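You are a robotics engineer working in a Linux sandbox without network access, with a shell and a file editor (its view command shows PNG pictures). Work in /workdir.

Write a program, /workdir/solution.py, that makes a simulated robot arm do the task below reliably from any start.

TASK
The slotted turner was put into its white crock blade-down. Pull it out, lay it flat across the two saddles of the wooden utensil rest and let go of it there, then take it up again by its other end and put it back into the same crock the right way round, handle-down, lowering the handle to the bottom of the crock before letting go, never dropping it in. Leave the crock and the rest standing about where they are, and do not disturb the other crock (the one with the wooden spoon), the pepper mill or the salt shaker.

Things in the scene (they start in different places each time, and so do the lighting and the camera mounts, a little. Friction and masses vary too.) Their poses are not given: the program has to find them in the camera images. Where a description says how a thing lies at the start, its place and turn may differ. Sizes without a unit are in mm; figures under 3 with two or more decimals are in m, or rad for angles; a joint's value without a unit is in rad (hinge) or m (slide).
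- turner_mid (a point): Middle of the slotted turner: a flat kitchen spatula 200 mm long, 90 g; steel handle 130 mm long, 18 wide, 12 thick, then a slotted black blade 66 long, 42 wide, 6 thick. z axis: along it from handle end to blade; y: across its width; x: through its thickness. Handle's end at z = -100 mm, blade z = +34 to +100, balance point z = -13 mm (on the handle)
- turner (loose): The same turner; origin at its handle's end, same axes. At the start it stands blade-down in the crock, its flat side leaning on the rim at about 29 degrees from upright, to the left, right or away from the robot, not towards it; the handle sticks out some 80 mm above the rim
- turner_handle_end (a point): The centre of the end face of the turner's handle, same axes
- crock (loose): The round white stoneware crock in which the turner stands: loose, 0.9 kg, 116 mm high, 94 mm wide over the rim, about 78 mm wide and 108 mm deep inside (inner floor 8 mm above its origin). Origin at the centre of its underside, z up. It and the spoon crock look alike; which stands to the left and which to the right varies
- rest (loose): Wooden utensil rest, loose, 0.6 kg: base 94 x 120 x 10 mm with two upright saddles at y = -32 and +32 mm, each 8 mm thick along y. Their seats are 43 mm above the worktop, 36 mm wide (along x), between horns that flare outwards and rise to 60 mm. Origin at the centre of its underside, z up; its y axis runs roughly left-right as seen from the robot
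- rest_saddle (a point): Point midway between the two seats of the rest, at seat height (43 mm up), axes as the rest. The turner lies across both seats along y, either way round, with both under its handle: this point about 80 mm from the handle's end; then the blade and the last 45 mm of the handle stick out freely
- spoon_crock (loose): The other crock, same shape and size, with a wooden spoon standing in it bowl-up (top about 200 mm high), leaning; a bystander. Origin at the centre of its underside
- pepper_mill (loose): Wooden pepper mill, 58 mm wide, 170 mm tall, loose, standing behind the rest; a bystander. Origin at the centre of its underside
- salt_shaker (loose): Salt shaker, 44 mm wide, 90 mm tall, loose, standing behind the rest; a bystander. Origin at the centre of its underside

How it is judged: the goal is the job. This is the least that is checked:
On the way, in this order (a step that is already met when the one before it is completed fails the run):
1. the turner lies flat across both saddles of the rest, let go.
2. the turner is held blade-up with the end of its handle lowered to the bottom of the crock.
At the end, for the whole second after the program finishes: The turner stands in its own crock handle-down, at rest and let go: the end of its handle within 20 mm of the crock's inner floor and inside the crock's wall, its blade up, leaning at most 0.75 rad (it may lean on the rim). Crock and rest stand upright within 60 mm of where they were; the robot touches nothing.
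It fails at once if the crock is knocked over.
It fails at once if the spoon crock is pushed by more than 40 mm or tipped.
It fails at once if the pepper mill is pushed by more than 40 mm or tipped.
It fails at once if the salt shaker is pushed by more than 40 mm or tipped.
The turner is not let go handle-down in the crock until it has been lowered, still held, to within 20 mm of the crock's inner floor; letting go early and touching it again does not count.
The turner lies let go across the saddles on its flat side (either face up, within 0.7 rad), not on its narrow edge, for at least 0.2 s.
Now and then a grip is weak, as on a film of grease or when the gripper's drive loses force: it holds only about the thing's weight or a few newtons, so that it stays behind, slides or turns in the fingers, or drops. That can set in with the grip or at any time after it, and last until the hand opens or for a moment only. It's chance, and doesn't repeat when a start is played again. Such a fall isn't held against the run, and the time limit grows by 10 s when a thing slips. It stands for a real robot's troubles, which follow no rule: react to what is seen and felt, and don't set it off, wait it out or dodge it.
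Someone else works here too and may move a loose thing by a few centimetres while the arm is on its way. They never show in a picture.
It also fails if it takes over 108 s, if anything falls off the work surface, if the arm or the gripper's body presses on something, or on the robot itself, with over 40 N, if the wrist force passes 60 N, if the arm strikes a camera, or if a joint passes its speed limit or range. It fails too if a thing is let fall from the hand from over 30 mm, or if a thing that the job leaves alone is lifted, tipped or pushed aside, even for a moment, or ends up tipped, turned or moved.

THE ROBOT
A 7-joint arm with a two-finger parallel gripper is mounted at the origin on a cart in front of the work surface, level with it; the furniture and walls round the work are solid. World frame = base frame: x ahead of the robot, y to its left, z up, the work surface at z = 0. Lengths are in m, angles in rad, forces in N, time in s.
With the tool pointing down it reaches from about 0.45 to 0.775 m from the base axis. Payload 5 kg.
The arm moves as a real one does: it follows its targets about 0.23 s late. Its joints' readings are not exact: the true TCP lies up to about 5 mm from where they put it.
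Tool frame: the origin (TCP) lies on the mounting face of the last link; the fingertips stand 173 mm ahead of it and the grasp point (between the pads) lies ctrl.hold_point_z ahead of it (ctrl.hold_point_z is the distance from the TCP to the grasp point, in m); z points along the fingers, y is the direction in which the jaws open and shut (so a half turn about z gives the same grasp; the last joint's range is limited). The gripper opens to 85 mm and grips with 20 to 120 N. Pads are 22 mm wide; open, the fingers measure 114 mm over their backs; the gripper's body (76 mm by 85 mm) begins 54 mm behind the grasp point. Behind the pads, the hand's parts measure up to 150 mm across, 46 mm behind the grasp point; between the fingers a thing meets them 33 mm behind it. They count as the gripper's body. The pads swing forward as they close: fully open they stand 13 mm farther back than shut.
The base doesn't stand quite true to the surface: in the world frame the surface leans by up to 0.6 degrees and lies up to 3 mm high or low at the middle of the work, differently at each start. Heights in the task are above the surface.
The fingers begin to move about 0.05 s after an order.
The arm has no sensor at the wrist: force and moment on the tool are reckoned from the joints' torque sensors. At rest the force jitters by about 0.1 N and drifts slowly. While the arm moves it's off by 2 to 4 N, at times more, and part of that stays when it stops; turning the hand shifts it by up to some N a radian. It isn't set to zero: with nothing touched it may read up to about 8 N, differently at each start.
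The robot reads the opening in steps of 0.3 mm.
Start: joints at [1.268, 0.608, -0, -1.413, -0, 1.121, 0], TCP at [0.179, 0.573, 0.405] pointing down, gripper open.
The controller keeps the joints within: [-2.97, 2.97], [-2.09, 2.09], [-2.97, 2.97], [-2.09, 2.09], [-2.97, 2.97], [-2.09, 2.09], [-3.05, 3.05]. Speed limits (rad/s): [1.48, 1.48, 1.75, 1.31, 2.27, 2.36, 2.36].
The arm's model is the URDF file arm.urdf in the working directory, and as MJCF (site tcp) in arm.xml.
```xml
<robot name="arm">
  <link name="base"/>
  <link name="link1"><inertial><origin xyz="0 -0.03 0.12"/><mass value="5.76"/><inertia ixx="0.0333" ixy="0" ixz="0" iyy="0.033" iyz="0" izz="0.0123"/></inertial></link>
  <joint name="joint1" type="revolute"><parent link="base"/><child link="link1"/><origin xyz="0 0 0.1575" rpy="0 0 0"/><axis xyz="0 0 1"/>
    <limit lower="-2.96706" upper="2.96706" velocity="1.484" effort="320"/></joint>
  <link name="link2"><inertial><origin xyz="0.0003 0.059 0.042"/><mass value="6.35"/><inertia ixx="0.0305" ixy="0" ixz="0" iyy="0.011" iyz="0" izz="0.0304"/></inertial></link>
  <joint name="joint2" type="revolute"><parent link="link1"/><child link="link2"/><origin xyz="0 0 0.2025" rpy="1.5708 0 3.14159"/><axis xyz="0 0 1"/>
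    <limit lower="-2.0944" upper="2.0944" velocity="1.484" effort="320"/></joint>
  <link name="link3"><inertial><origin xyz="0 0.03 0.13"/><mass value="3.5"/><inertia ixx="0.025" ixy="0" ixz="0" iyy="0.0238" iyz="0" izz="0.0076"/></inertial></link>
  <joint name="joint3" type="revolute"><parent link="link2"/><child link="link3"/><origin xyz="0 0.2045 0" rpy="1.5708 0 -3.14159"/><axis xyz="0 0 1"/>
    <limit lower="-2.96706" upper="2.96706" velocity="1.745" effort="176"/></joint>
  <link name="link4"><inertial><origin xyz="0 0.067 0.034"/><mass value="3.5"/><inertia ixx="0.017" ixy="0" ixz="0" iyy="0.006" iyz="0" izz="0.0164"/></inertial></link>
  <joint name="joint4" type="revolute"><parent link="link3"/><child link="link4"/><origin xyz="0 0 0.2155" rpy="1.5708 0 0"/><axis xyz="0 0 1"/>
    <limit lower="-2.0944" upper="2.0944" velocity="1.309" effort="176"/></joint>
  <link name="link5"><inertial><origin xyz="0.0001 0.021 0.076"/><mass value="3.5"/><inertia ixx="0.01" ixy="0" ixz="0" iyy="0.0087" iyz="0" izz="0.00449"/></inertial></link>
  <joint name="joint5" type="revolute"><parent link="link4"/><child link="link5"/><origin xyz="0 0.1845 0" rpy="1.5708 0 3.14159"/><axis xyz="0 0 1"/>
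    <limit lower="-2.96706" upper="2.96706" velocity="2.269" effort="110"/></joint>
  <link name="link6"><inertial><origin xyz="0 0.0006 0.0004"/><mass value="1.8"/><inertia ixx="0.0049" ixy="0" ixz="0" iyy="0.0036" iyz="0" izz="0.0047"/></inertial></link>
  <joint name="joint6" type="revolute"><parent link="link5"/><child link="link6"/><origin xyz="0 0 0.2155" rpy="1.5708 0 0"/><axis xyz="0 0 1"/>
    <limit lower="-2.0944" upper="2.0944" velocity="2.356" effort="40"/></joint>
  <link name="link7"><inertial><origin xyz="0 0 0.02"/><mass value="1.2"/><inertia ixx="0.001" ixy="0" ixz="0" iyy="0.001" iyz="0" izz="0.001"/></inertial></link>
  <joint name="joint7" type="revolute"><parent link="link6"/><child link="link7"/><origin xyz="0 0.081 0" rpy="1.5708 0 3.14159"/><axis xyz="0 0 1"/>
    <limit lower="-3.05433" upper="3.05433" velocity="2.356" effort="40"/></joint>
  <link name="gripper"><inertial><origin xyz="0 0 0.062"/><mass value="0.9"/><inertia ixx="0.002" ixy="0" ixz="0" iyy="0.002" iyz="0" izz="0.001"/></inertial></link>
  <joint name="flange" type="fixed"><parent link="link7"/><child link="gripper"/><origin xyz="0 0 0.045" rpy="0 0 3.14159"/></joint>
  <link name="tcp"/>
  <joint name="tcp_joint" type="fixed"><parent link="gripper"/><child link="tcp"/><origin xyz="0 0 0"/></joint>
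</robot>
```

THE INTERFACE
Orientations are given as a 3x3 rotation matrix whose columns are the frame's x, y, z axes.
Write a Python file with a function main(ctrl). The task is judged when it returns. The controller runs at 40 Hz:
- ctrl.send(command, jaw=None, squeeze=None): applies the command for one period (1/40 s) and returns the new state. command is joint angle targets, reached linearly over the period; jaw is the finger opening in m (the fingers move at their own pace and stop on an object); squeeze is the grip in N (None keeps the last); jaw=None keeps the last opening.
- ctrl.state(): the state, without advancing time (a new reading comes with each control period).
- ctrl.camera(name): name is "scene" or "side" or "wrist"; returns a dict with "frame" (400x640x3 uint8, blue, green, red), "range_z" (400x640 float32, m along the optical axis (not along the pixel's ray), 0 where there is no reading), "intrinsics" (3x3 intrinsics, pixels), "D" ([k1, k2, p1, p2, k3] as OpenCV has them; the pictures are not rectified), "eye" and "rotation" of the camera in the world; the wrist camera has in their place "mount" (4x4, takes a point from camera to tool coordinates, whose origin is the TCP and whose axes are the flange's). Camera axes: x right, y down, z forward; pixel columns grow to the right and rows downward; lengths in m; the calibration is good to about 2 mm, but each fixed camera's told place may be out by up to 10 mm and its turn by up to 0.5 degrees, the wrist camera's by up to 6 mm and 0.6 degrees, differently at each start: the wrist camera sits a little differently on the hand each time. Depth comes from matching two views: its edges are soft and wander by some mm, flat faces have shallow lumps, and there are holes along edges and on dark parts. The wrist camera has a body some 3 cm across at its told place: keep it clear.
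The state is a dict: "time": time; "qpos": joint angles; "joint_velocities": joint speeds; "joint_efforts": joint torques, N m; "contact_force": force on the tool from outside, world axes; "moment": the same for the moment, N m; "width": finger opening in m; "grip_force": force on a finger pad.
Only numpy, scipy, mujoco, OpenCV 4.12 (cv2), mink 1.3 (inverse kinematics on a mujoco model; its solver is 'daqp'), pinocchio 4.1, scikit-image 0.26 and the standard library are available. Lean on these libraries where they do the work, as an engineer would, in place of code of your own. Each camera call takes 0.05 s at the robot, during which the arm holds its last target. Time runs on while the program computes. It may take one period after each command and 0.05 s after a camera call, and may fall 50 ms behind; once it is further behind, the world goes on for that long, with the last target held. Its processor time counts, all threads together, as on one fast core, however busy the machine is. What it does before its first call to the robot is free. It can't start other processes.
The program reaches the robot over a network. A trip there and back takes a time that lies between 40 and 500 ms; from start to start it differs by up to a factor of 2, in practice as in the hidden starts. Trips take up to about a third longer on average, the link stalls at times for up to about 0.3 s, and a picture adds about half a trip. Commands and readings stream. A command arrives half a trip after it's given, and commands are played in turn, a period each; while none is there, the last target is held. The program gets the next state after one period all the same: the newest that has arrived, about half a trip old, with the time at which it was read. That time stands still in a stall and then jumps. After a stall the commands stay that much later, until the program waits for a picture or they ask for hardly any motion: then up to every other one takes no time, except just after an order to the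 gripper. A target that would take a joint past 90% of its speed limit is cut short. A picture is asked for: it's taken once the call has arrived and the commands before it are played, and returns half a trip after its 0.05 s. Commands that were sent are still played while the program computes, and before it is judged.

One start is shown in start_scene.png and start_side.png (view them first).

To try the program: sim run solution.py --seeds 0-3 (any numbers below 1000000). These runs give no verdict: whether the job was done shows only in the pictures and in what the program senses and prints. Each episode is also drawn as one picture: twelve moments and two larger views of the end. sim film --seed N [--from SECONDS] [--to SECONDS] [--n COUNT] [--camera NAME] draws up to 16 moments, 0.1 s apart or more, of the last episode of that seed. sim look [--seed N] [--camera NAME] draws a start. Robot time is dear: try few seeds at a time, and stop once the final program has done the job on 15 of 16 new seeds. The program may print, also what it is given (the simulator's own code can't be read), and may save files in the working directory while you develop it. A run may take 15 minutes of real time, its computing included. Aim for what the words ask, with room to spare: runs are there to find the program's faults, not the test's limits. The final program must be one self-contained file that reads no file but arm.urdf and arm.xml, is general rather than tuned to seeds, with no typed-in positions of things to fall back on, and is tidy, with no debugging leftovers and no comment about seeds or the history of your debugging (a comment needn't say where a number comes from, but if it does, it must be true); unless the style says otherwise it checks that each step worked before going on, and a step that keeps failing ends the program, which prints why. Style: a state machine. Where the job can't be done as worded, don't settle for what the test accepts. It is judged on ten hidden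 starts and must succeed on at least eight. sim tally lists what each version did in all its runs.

View /workdir/start_scene.png

View /workdir/start_side.png

```bash
cd /workdir; ls -la; cat arm.xml; sim --help; sim run --help; sim film --help; sim look --help; nproc
```

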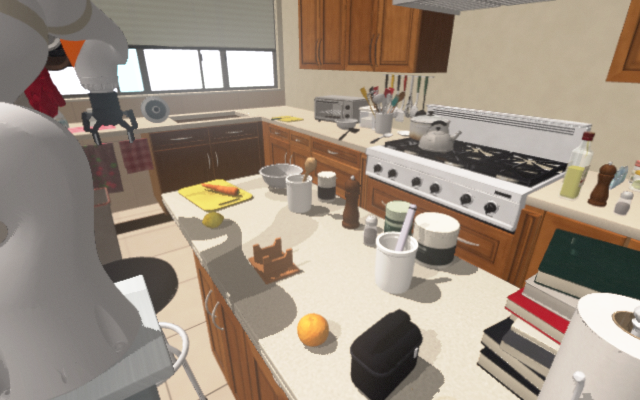

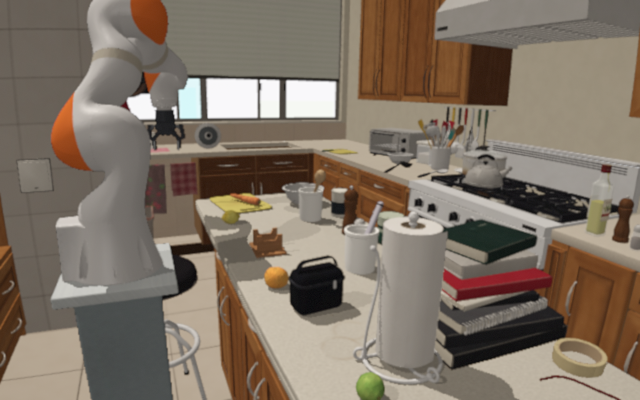

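```text
total 676
drwxr-xr-x  3 agent agent   4096 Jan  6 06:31 .
drwxr-xr-x 23 root  root    4096 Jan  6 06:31 ..
-rw-r--r--  1 agent agent   3288 Jan  1  1970 arm.urdf
-rw-r--r--  1 agent agent   2242 Jan  1  1970 arm.xml
drwxr-xr-x  2 agent agent   4096 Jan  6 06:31 pics
-rw-r--r--  1 agent agent 366073 Jan  1  1970 start_scene.png
-rw-r--r--  1 agent agent 301587 Jan  1  1970 start_side.png
<mujoco model="arm">
  <compiler angle="radian" eulerseq="XYZ"/>
  <worldbody>
    <body name="link1" pos="0 0 0.1575" euler="0 0 0">
      <joint name="joint1" axis="0 0 1" range="-2.96706 2.96706" armature="6.59"/>
      <inertial pos="0 -0.03 0.12" mass="5.76" fullinertia="0.0333 0.033 0.0123 0 0 0"/>
      <body name="link2" pos="0 0 0.2025" euler="1.5708 0 3.14159">
        <joint name="joint2" axis="0 0 1" range="-2.0944 2.0944" armature="6.58"/>
        <inertial pos="0.0003 0.059 0.042" mass="6.35" fullinertia="0.0305 0.011 0.0304 0 0 0"/>
        <body name="link3" pos="0 0.2045 0" euler="1.5708 0 -3.14159">
          <joint name="joint3" axis="0 0 1" range="-2.96706 2.96706" armature="3.12"/>
          <inertial pos="0 0.03 0.13" mass="3.5" fullinertia="0.025 0.0238 0.0076 0 0 0"/>
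          <body name="link4" pos="0 0 0.2155" euler="1.5708 0 0">
            <joint name="joint4" axis="0 0 1" range="-2.0944 2.0944" armature="3.12"/>
            <inertial pos="0 0.067 0.034" mass="3.5" fullinertia="0.017 0.006 0.0164 0 0 0"/>
            <body name="link5" pos="0 0.1845 0" euler="1.5708 0 3.14159">
              <joint name="joint5" axis="0 0 1" range="-2.96706 2.96706" armature="1.76"/>
              <inertial pos="0.0001 0.021 0.076" mass="3.5" fullinertia="0.01 0.0087 0.00449 0 0 0"/>
              <body name="link6" pos="0 0 0.2155" euler="1.5708 0 0">
                <joint name="joint6" axis="0 0 1" range="-2.0944 2.0944" armature="0.512"/>
                <inertial pos="0 0.0006 0.0004" mass="1.8" fullinertia="0.0049 0.0036 0.0047 0 0 0"/>
                <body name="link7" pos="0 0.081 0" euler="1.5708 0 3.14159">
                  <joint name="joint7" axis="0 0 1" range="-3.05433 3.05433" armature="0.504"/>
                  <inertial pos="0 0 0.02" mass="1.2" fullinertia="0.001 0.001 0.001 0 0 0"/>
                  <body name="gripper" pos="0 0 0.045" euler="0 0 3.14159">
                    <inertial pos="0 0 0.062" mass="0.9" diaginertia="0.002 0.002 0.001"/>
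                    <site name="tcp" pos="0 0 0"/>
                  </body>
                </body>
              </body>
            </body>
          </body>
        </body>
      </body>
    </body>
  </worldbody>
</mujoco>usage: sim [-h] {run,look,film,tally} ...

positional arguments:
  {run,look,film,tally}

options:
  -h, --help            show this help message and exit
usage: sim run [-h] [--seeds SEEDS] [--film] program

positional arguments:
  program

options:
  -h, --help     show this help message and exit
  --seeds SEEDS
  --film
usage: sim film [-h] [--seed SEED] [--from START] [--to STOP] [--n N]
                [--camera CAMERA]

options:
  -h, --help       show this help message and exit
  --seed SEED
  --from START
  --to STOP
  --n N
  --camera CAMERA
usage: sim look [-h] [--seed SEED] [--camera CAMERA]

options:
  -h, --help       show this help message and exit
  --seed SEED
  --camera CAMERA
4
```

```bash
cd /workdir; for s in 0 1 2 3; do sim look --seed $s; done; sim look --seed 0 --camera wrist; ls pics; sim tally; python -c "import matplotlib; print('mpl')"; python --version
```

```text
picture: /workdir/pics/look_1.png
picture: /workdir/pics/look_2.png
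picture: /workdir/pics/look_3.png
picture: /workdir/pics/look_4.png
picture: /workdir/pics/look_5.png
look_1.png
look_2.png
look_3.png
look_4.png
look_5.png
no runs yet
Python 3.13.15
Traceback (most recent call last):
  File "<string>", line 1, in <module>
    import matplotlib; print('mpl')
    ^^^^^^^^^^^^^^^^^
ModuleNotFoundError: No module named 'matplotlib'
```

View /workdir/pics/look_1.png

View /workdir/pics/look_2.png

View /workdir/pics/look_3.png

View /workdir/pics/look_5.png

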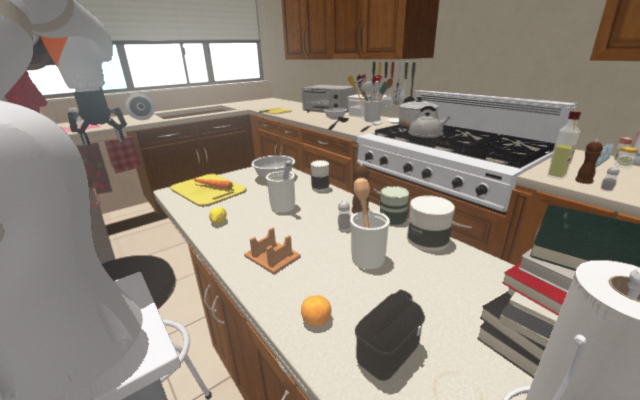

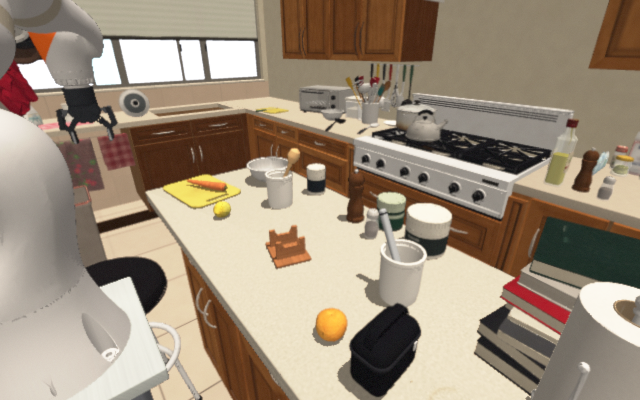

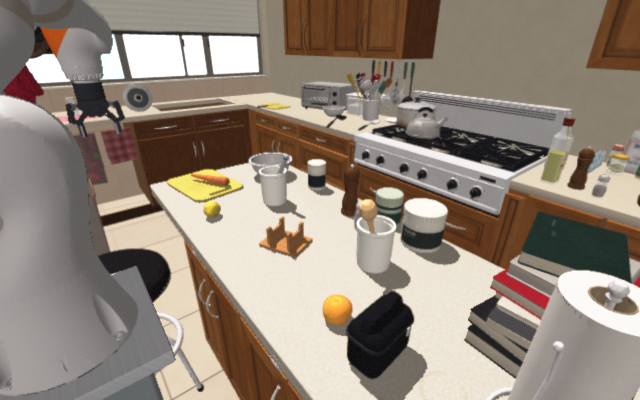

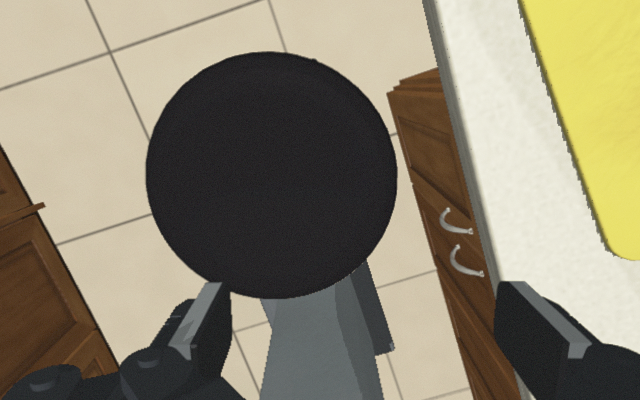

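```bash
mkdir -p /workdir/dev/data; cd /workdir; cat > dev/probe0.py <<'E'
import numpy as np, pickle, time, os
def main(ctrl):
    print([a for a in dir(ctrl) if not a.startswith('_')], ctrl.hold_point_z)
    s=ctrl.state(); print(s)
    d={}
    for n in ['scene','side','wrist']:
        c=ctrl.camera(n); d[n]=c
        print(n,{k:(v if np.size(v)<20 else v.shape) for k,v in c.items()}, ctrl.state()['time'])
    d['q']=s['qpos']
    k=len(os.listdir('/workdir/dev/data'))
    pickle.dump(d,open(f'/workdir/dev/data/p0_{k}.pkl','wb'))
E
sim run dev/probe0.py --seeds 0; ls dev/data
```

```text
seed 0: ran (2.32 s)
  peaks (forces smoothed over 0.04 s; joint_speed as a share of its limit): {'wrist_N': 0.02, 'joint_speed': 0.0}
  printed:
    ['Unreachable', 'camera', 'hold_point_z', 'send', 'state'] 0.1547
    {'time': 0.0, 'qpos': array([ 1.26799741e+00,  6.07798792e-01,  4.80831505e-06, -1.41319873e+00,
           -1.16443073e-07,  1.12059337e+00,  4.73026389e-06]), 'joint_velocities': array([-1.47400337e-03, -7.28630130e-04, -1.52871296e-03, -2.00663812e-05,
            7.67735115e-04,  2.89385691e-03,  2.43888061e-04]), 'joint_efforts': array([  0.68609334, -59.9272123 ,   0.25647537,  23.9129923 ,
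            -0.27923502,   0.70233757,  -0.12185543]), 'contact_force': array([ 1.8149629 ,  2.00182771, -3.25823434]), 'moment': array([ 0.25346496, -0.43919381, -0.12979279]), 'grip_force': 0.0, 'width': 0.085365}
    scene {'frame': (400, 640, 3), 'range_z': (400, 640), 'intrinsics': array([[316.9122022 ,   0.        , 323.30969546],
           [  0.        , 316.9122022 , 198.14720321],
           [  0.        ,   0.        ,   1.        ]]), 'D': array([-0.01614741,  0.        ,  0.        ,  0.        ,  0.        ]), 'eye': array([ 0.11508218, -0.64258952,  0.48758827]), 'rotation': array([[ 0.77701989, -0.28577238,  0.56086917],
           [-0.62842391, -0.30067096,  0.71741227],
           [-0.03637954, -0.90990721, -0.41321351]])} 0.25
    side {'frame': (400, 640, 3), 'range_z': (400, 640), 'intrinsics': array([[421.27375519,   0.        , 317.24962061],
           [  0.        , 421.27375519, 198.33145284],
           [  0.        ,   0.        ,   1.        ]]), 'D': array([-0.10364843,  0.        ,  0.        ,  0.        ,  0.        ]), 'eye': array([ 0.08345722, -1.18449715,  0.45038812]), 'rotation': array([[ 0.90952244, -0.12591927,  0.3961228 ],
           [-0.41468475, -0.20981735,  0.88544522],
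           [-0.02838118, -0.96959838, -0.24305039]])} 0.5833
    wrist {'frame': (400, 640, 3), 'range_z': (400, 640), 'intrinsics': array([[432.50272903,   0.        , 324.44929975],
           [  0.        , 432.50272903, 204.49917118],
           [  0.        ,   0.        ,   1.        ]]), 'D': array([0.04145307, 0.        , 0.        , 0.        , 0.        ]), 'mount': array([[ 4.99025328e-04, -9.66030955e-01, -2.58425899e-01,
             6.40885704e-02],
           [ 9.99999821e-01,  5.67585485e-04, -1.90692612e-04,
            -1.05835425e-02],
           [ 3.30893756e-04, -2.58425758e-01,  9.66031065e-01,
             3.05728988e-02],
           [ 0.00000000e+00,  0.00000000e+00,  0.00000000e+00,
             1.00000000e+00]])} 0.925
1 run
p0_0.pkl
```

```bash
cd /workdir; cat > dev/probe1.py <<'E'
import numpy as np, pickle, time, os, mujoco, mink
from scipy.spatial.transform import Rotation as Rot
m=mujoco.MjModel.from_xml_path('arm.xml'); cfg=mink.Configuration(m)
def fk(q):
    cfg.update(q); return cfg.get_transform_frame_to_world('tcp','site').as_matrix()
def ik(T,q):
    cfg.update(q); t=mink.FrameTask('tcp','site',1,0.3,lm_damping=0.1); t.set_target(mink.SE3.from_matrix(T))
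    for i in range(100):
        cfg.integrate_inplace(mink.solve_ik(cfg,[t],1,'daqp',1e-4,limits=[mink.ConfigurationLimit(m)]),1)
    print('ik',np.round(cfg.q,2),np.linalg.norm(t.compute_error(cfg)))
    return cfg.q.copy()
def pose(p,yaw,tilt=0):
    T=np.eye(4); T[:3,:3]=(Rot.from_euler('z',yaw)*Rot.from_euler('y',np.pi+tilt)).as_matrix(); T[:3,3]=p; return T
def main(ctrl):
    q=ctrl.state()['qpos']; print(np.round(fk(q),3))
    d=[]; log=[]
    def snap(n):
        c=ctrl.camera(n); c['name']=n; c['q']=ctrl.state()['qpos']; c['w']=ctrl.state()['width']; d.append(c)
    snap('scene'); snap('side'); snap('wrist')
    for T,j in [(pose([.55,.2,.46],0),.085),(pose([.55,.0,.46],0),.085),(pose([.55,-.2,.46],0),.085),(pose([.52,0,.36],0),.085),(pose([.52,0,.36],1.5),0)]:
        q1=ik(T,q); n=int(40*max(1,np.abs(q1-q).max()*1.6))
        for i in range(n+30):
            s=min(1,(i+1)/n); s=s*s*(3-2*s); c=q+(q1-q)*s; log.append((c,ctrl.send(c,jaw=j)))
        q=q1; snap('wrist')
    snap('scene')
    k=len(os.listdir('/workdir/dev/data'))
    pickle.dump((d,log),open(f'/workdir/dev/data/p1_{k}.pkl','wb'))
E
cat > dev/u.py <<'E'
import numpy as np, cv2, pickle, mujoco
m=mujoco.MjModel.from_xml_path('/workdir/arm.xml'); dd=mujoco.MjData(m)
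def fk(q):
    dd.qpos[:]=q; mujoco.mj_kinematics(m,dd); T=np.eye(4); T[:3,:3]=dd.site_xmat[0].reshape(3,3); T[:3,3]=dd.site_xpos[0]; return T
def campts(c):
    u,v=np.meshgrid(np.arange(640.),np.arange(400.))
    r=cv2.undistortPoints(np.stack([u,v],-1).reshape(-1,1,2),c['intrinsics'],c['D']).reshape(400,640,2)
    z=c['range_z']; return np.dstack([r*z[...,None],z])
def cloud(c):
    P=campts(c)
    if 'mount' in c: T=fk(c['q'])@c['mount']; R,t=T[:3,:3],T[:3,3]
    else: R,t=c['rotation'],c['eye']
    return P@R.T+t, c['range_z']>0
def hcol(z,ok,lo=-.01,hi=.22):
    im=cv2.applyColorMap(np.clip((z-lo)/(hi-lo)*255,0,255).astype(np.uint8),cv2.COLORMAP_TURBO); im[~ok]=0; return im
def top(c,res=.0015):
    P,ok=cloud(c); p=P[ok]; col=c['frame'][ok]; k=(p[:,2]<.3)&(p[:,2]>-.03); p=p[k]; col=col[k]; o=np.argsort(p[:,2]); p=p[o]; col=col[o]
    i=((1.0-p[:,0])/res).astype(int); j=((.6-p[:,1])/res).astype(int); H,W=int(.7/res),int(1.2/res)
    k=(i>=0)&(i<H)&(j>=0)&(j<W); im=np.zeros((H,W,3),np.uint8); z=np.zeros((H,W)); okk=np.zeros((H,W),bool)
    im[i[k],j[k]]=col[k]; z[i[k],j[k]]=p[k,2]; okk[i[k],j[k]]=1
    out=np.hstack([im,hcol(z,okk)])
    for x in np.arange(.3,1,.1): cv2.putText(out,'%.1f'%x,(0,int((1-x)/res)),0,.4,(255,255,255))
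    for y in np.arange(-.5,.6,.1): cv2.putText(out,'|%.1f'%y,(int((.6-y)/res),H-5),0,.4,(255,255,255))
    return out
E
cd dev; python -c "
from u import *
d=pickle.load(open('data/p0_0.pkl','rb')); print(fk(d['q']).round(3))
cv2.imwrite('t.png',np.vstack([top(d['scene']),top(d['side'])]))"
```

View /workdir/dev/t.png

```text
[[ 0.298  0.955 -0.     0.179]
 [ 0.955 -0.298  0.     0.573]
 [-0.    -0.    -1.     0.405]
 [ 0.     0.     0.     1.   ]]
```

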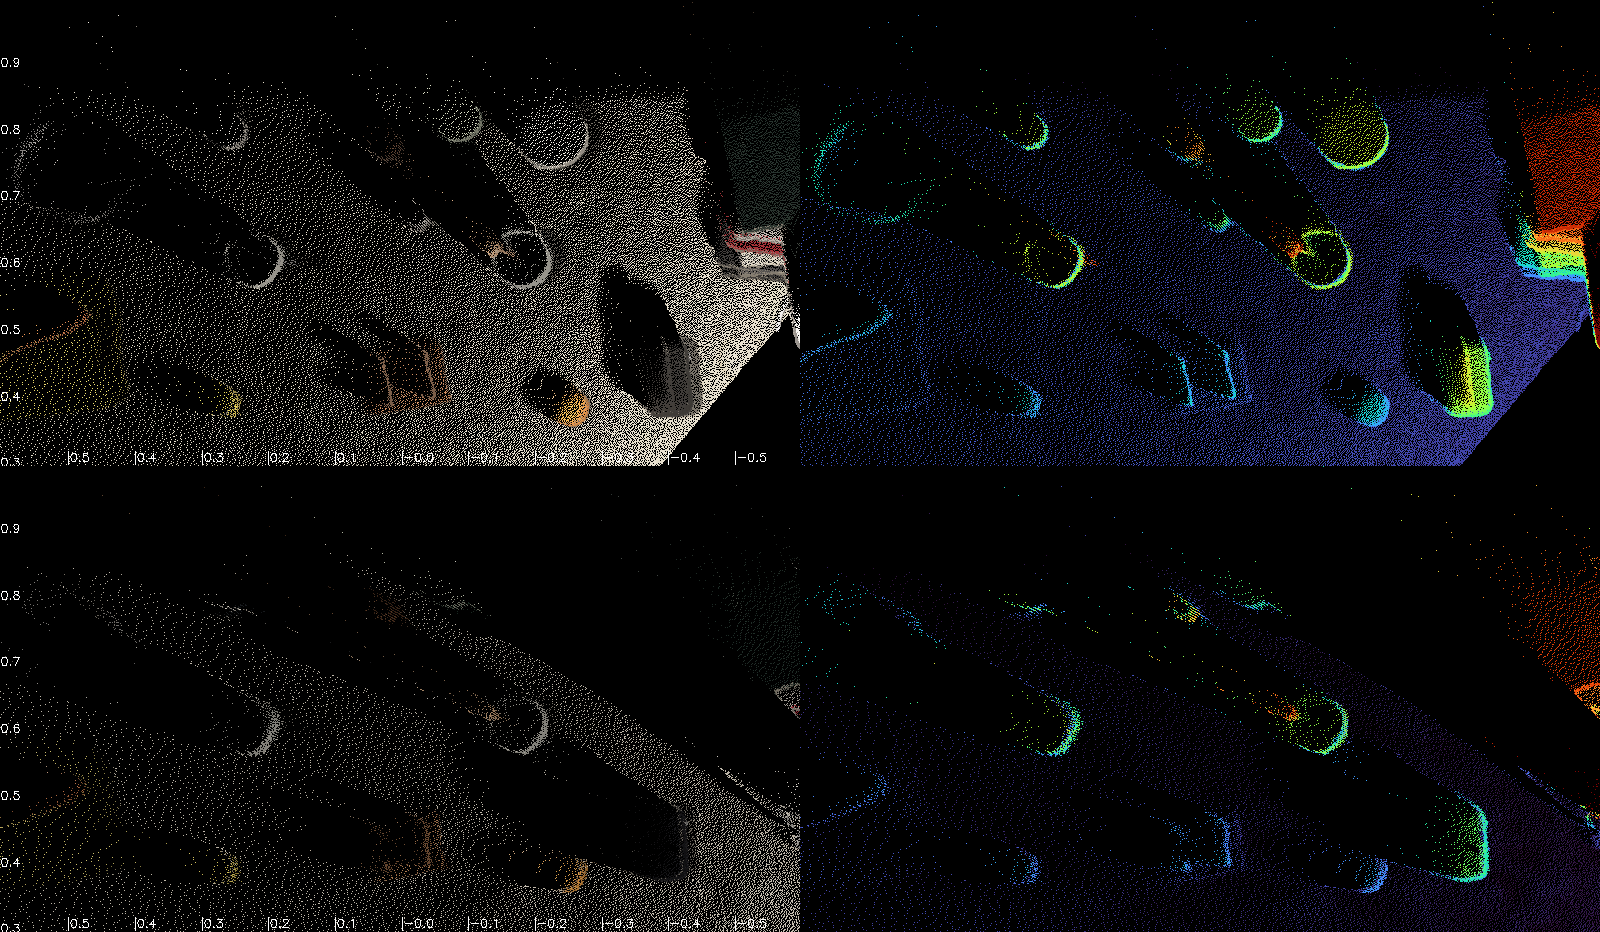

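```bash
cd /workdir; sed -i 's/for T,j in .*/for T,j in [(pose([.58,.2,.47],np.pi),.085),(pose([.5,.0,.47],np.pi),.085),(pose([.58,-.2,.47],np.pi),.085),(pose([.47,0,.32],np.pi),.085),(pose([.47,0,.32],np.pi-1.5),0)]:/' dev/probe1.py; sim run dev/probe1.py --seeds 0-1; cd dev; ls data; python -c "
from u import *
for k in (1,2):
  d,log=pickle.load(open(f'data/p1_{k}.pkl','rb'))
  rows=[]
  for c in d[3:8]:
    P,ok=cloud(c); rows.append(np.hstack([c['frame'],hcol(P[...,2],ok)]))
  cv2.imwrite(f't{k}.png',np.vstack(rows))"
```

View /workdir/dev/t1.png

View /workdir/dev/t2.png

```text
seed 0: ran (14.26 s)
  peaks (forces smoothed over 0.04 s; joint_speed as a share of its limit): {'wrist_N': 3.97, 'joint_speed': 0.66}
  printed:
    [[ 0.298  0.955 -0.     0.179]
     [ 0.955 -0.298  0.     0.573]
     [-0.    -0.    -1.     0.405]
     [ 0.     0.     0.     1.   ]]
    ik [ 0.57  0.61 -0.39 -1.28  0.22  1.29  0.19] 1.6883057536160649e-16
    ik [ 0.37  0.36 -0.47 -1.66  0.17  1.17 -0.14] 1.7362056232625092e-16
    ik [-0.02  0.63 -0.52 -1.28  0.31  1.31 -0.53] 2.2887833992611187e-16
    ik [ 0.38  0.52 -0.48 -1.9   0.32  0.8  -0.27] 1.2459384784932732e-16
    ik [ 0.63  0.62 -0.82 -1.9   0.59  0.88  1.01] 0.0
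seed 1: ran (14.54 s)
  peaks (forces smoothed over 0.04 s; joint_speed as a share of its limit): {'wrist_N': 3.96, 'joint_speed': 0.66}
  printed:
    [[ 0.298  0.955 -0.     0.179]
     [ 0.955 -0.298 -0.     0.573]
     [-0.    -0.    -1.     0.405]
     [ 0.     0.     0.     1.   ]]
    ik [ 0.57  0.61 -0.39 -1.28  0.22  1.29  0.19] 7.850462293418876e-17
    ik [ 0.37  0.36 -0.47 -1.66  0.17  1.17 -0.14] 4.427228027266801e-18
    ik [-0.02  0.63 -0.52 -1.28  0.31  1.31 -0.53] 2.2887833992611187e-16
    ik [ 0.38  0.52 -0.48 -1.9   0.32  0.8  -0.27] 1.1157713752065125e-16
    ik [ 0.63  0.62 -0.82 -1.9   0.59  0.88  1.01] 3.885780586188048e-16
seed 0 drawn, picture: /workdir/pics/film_3_0.png
seed 1 drawn, picture: /workdir/pics/film_3_1.png
2 run
p0_0.pkl
p1_1.pkl
p1_2.pkl
```

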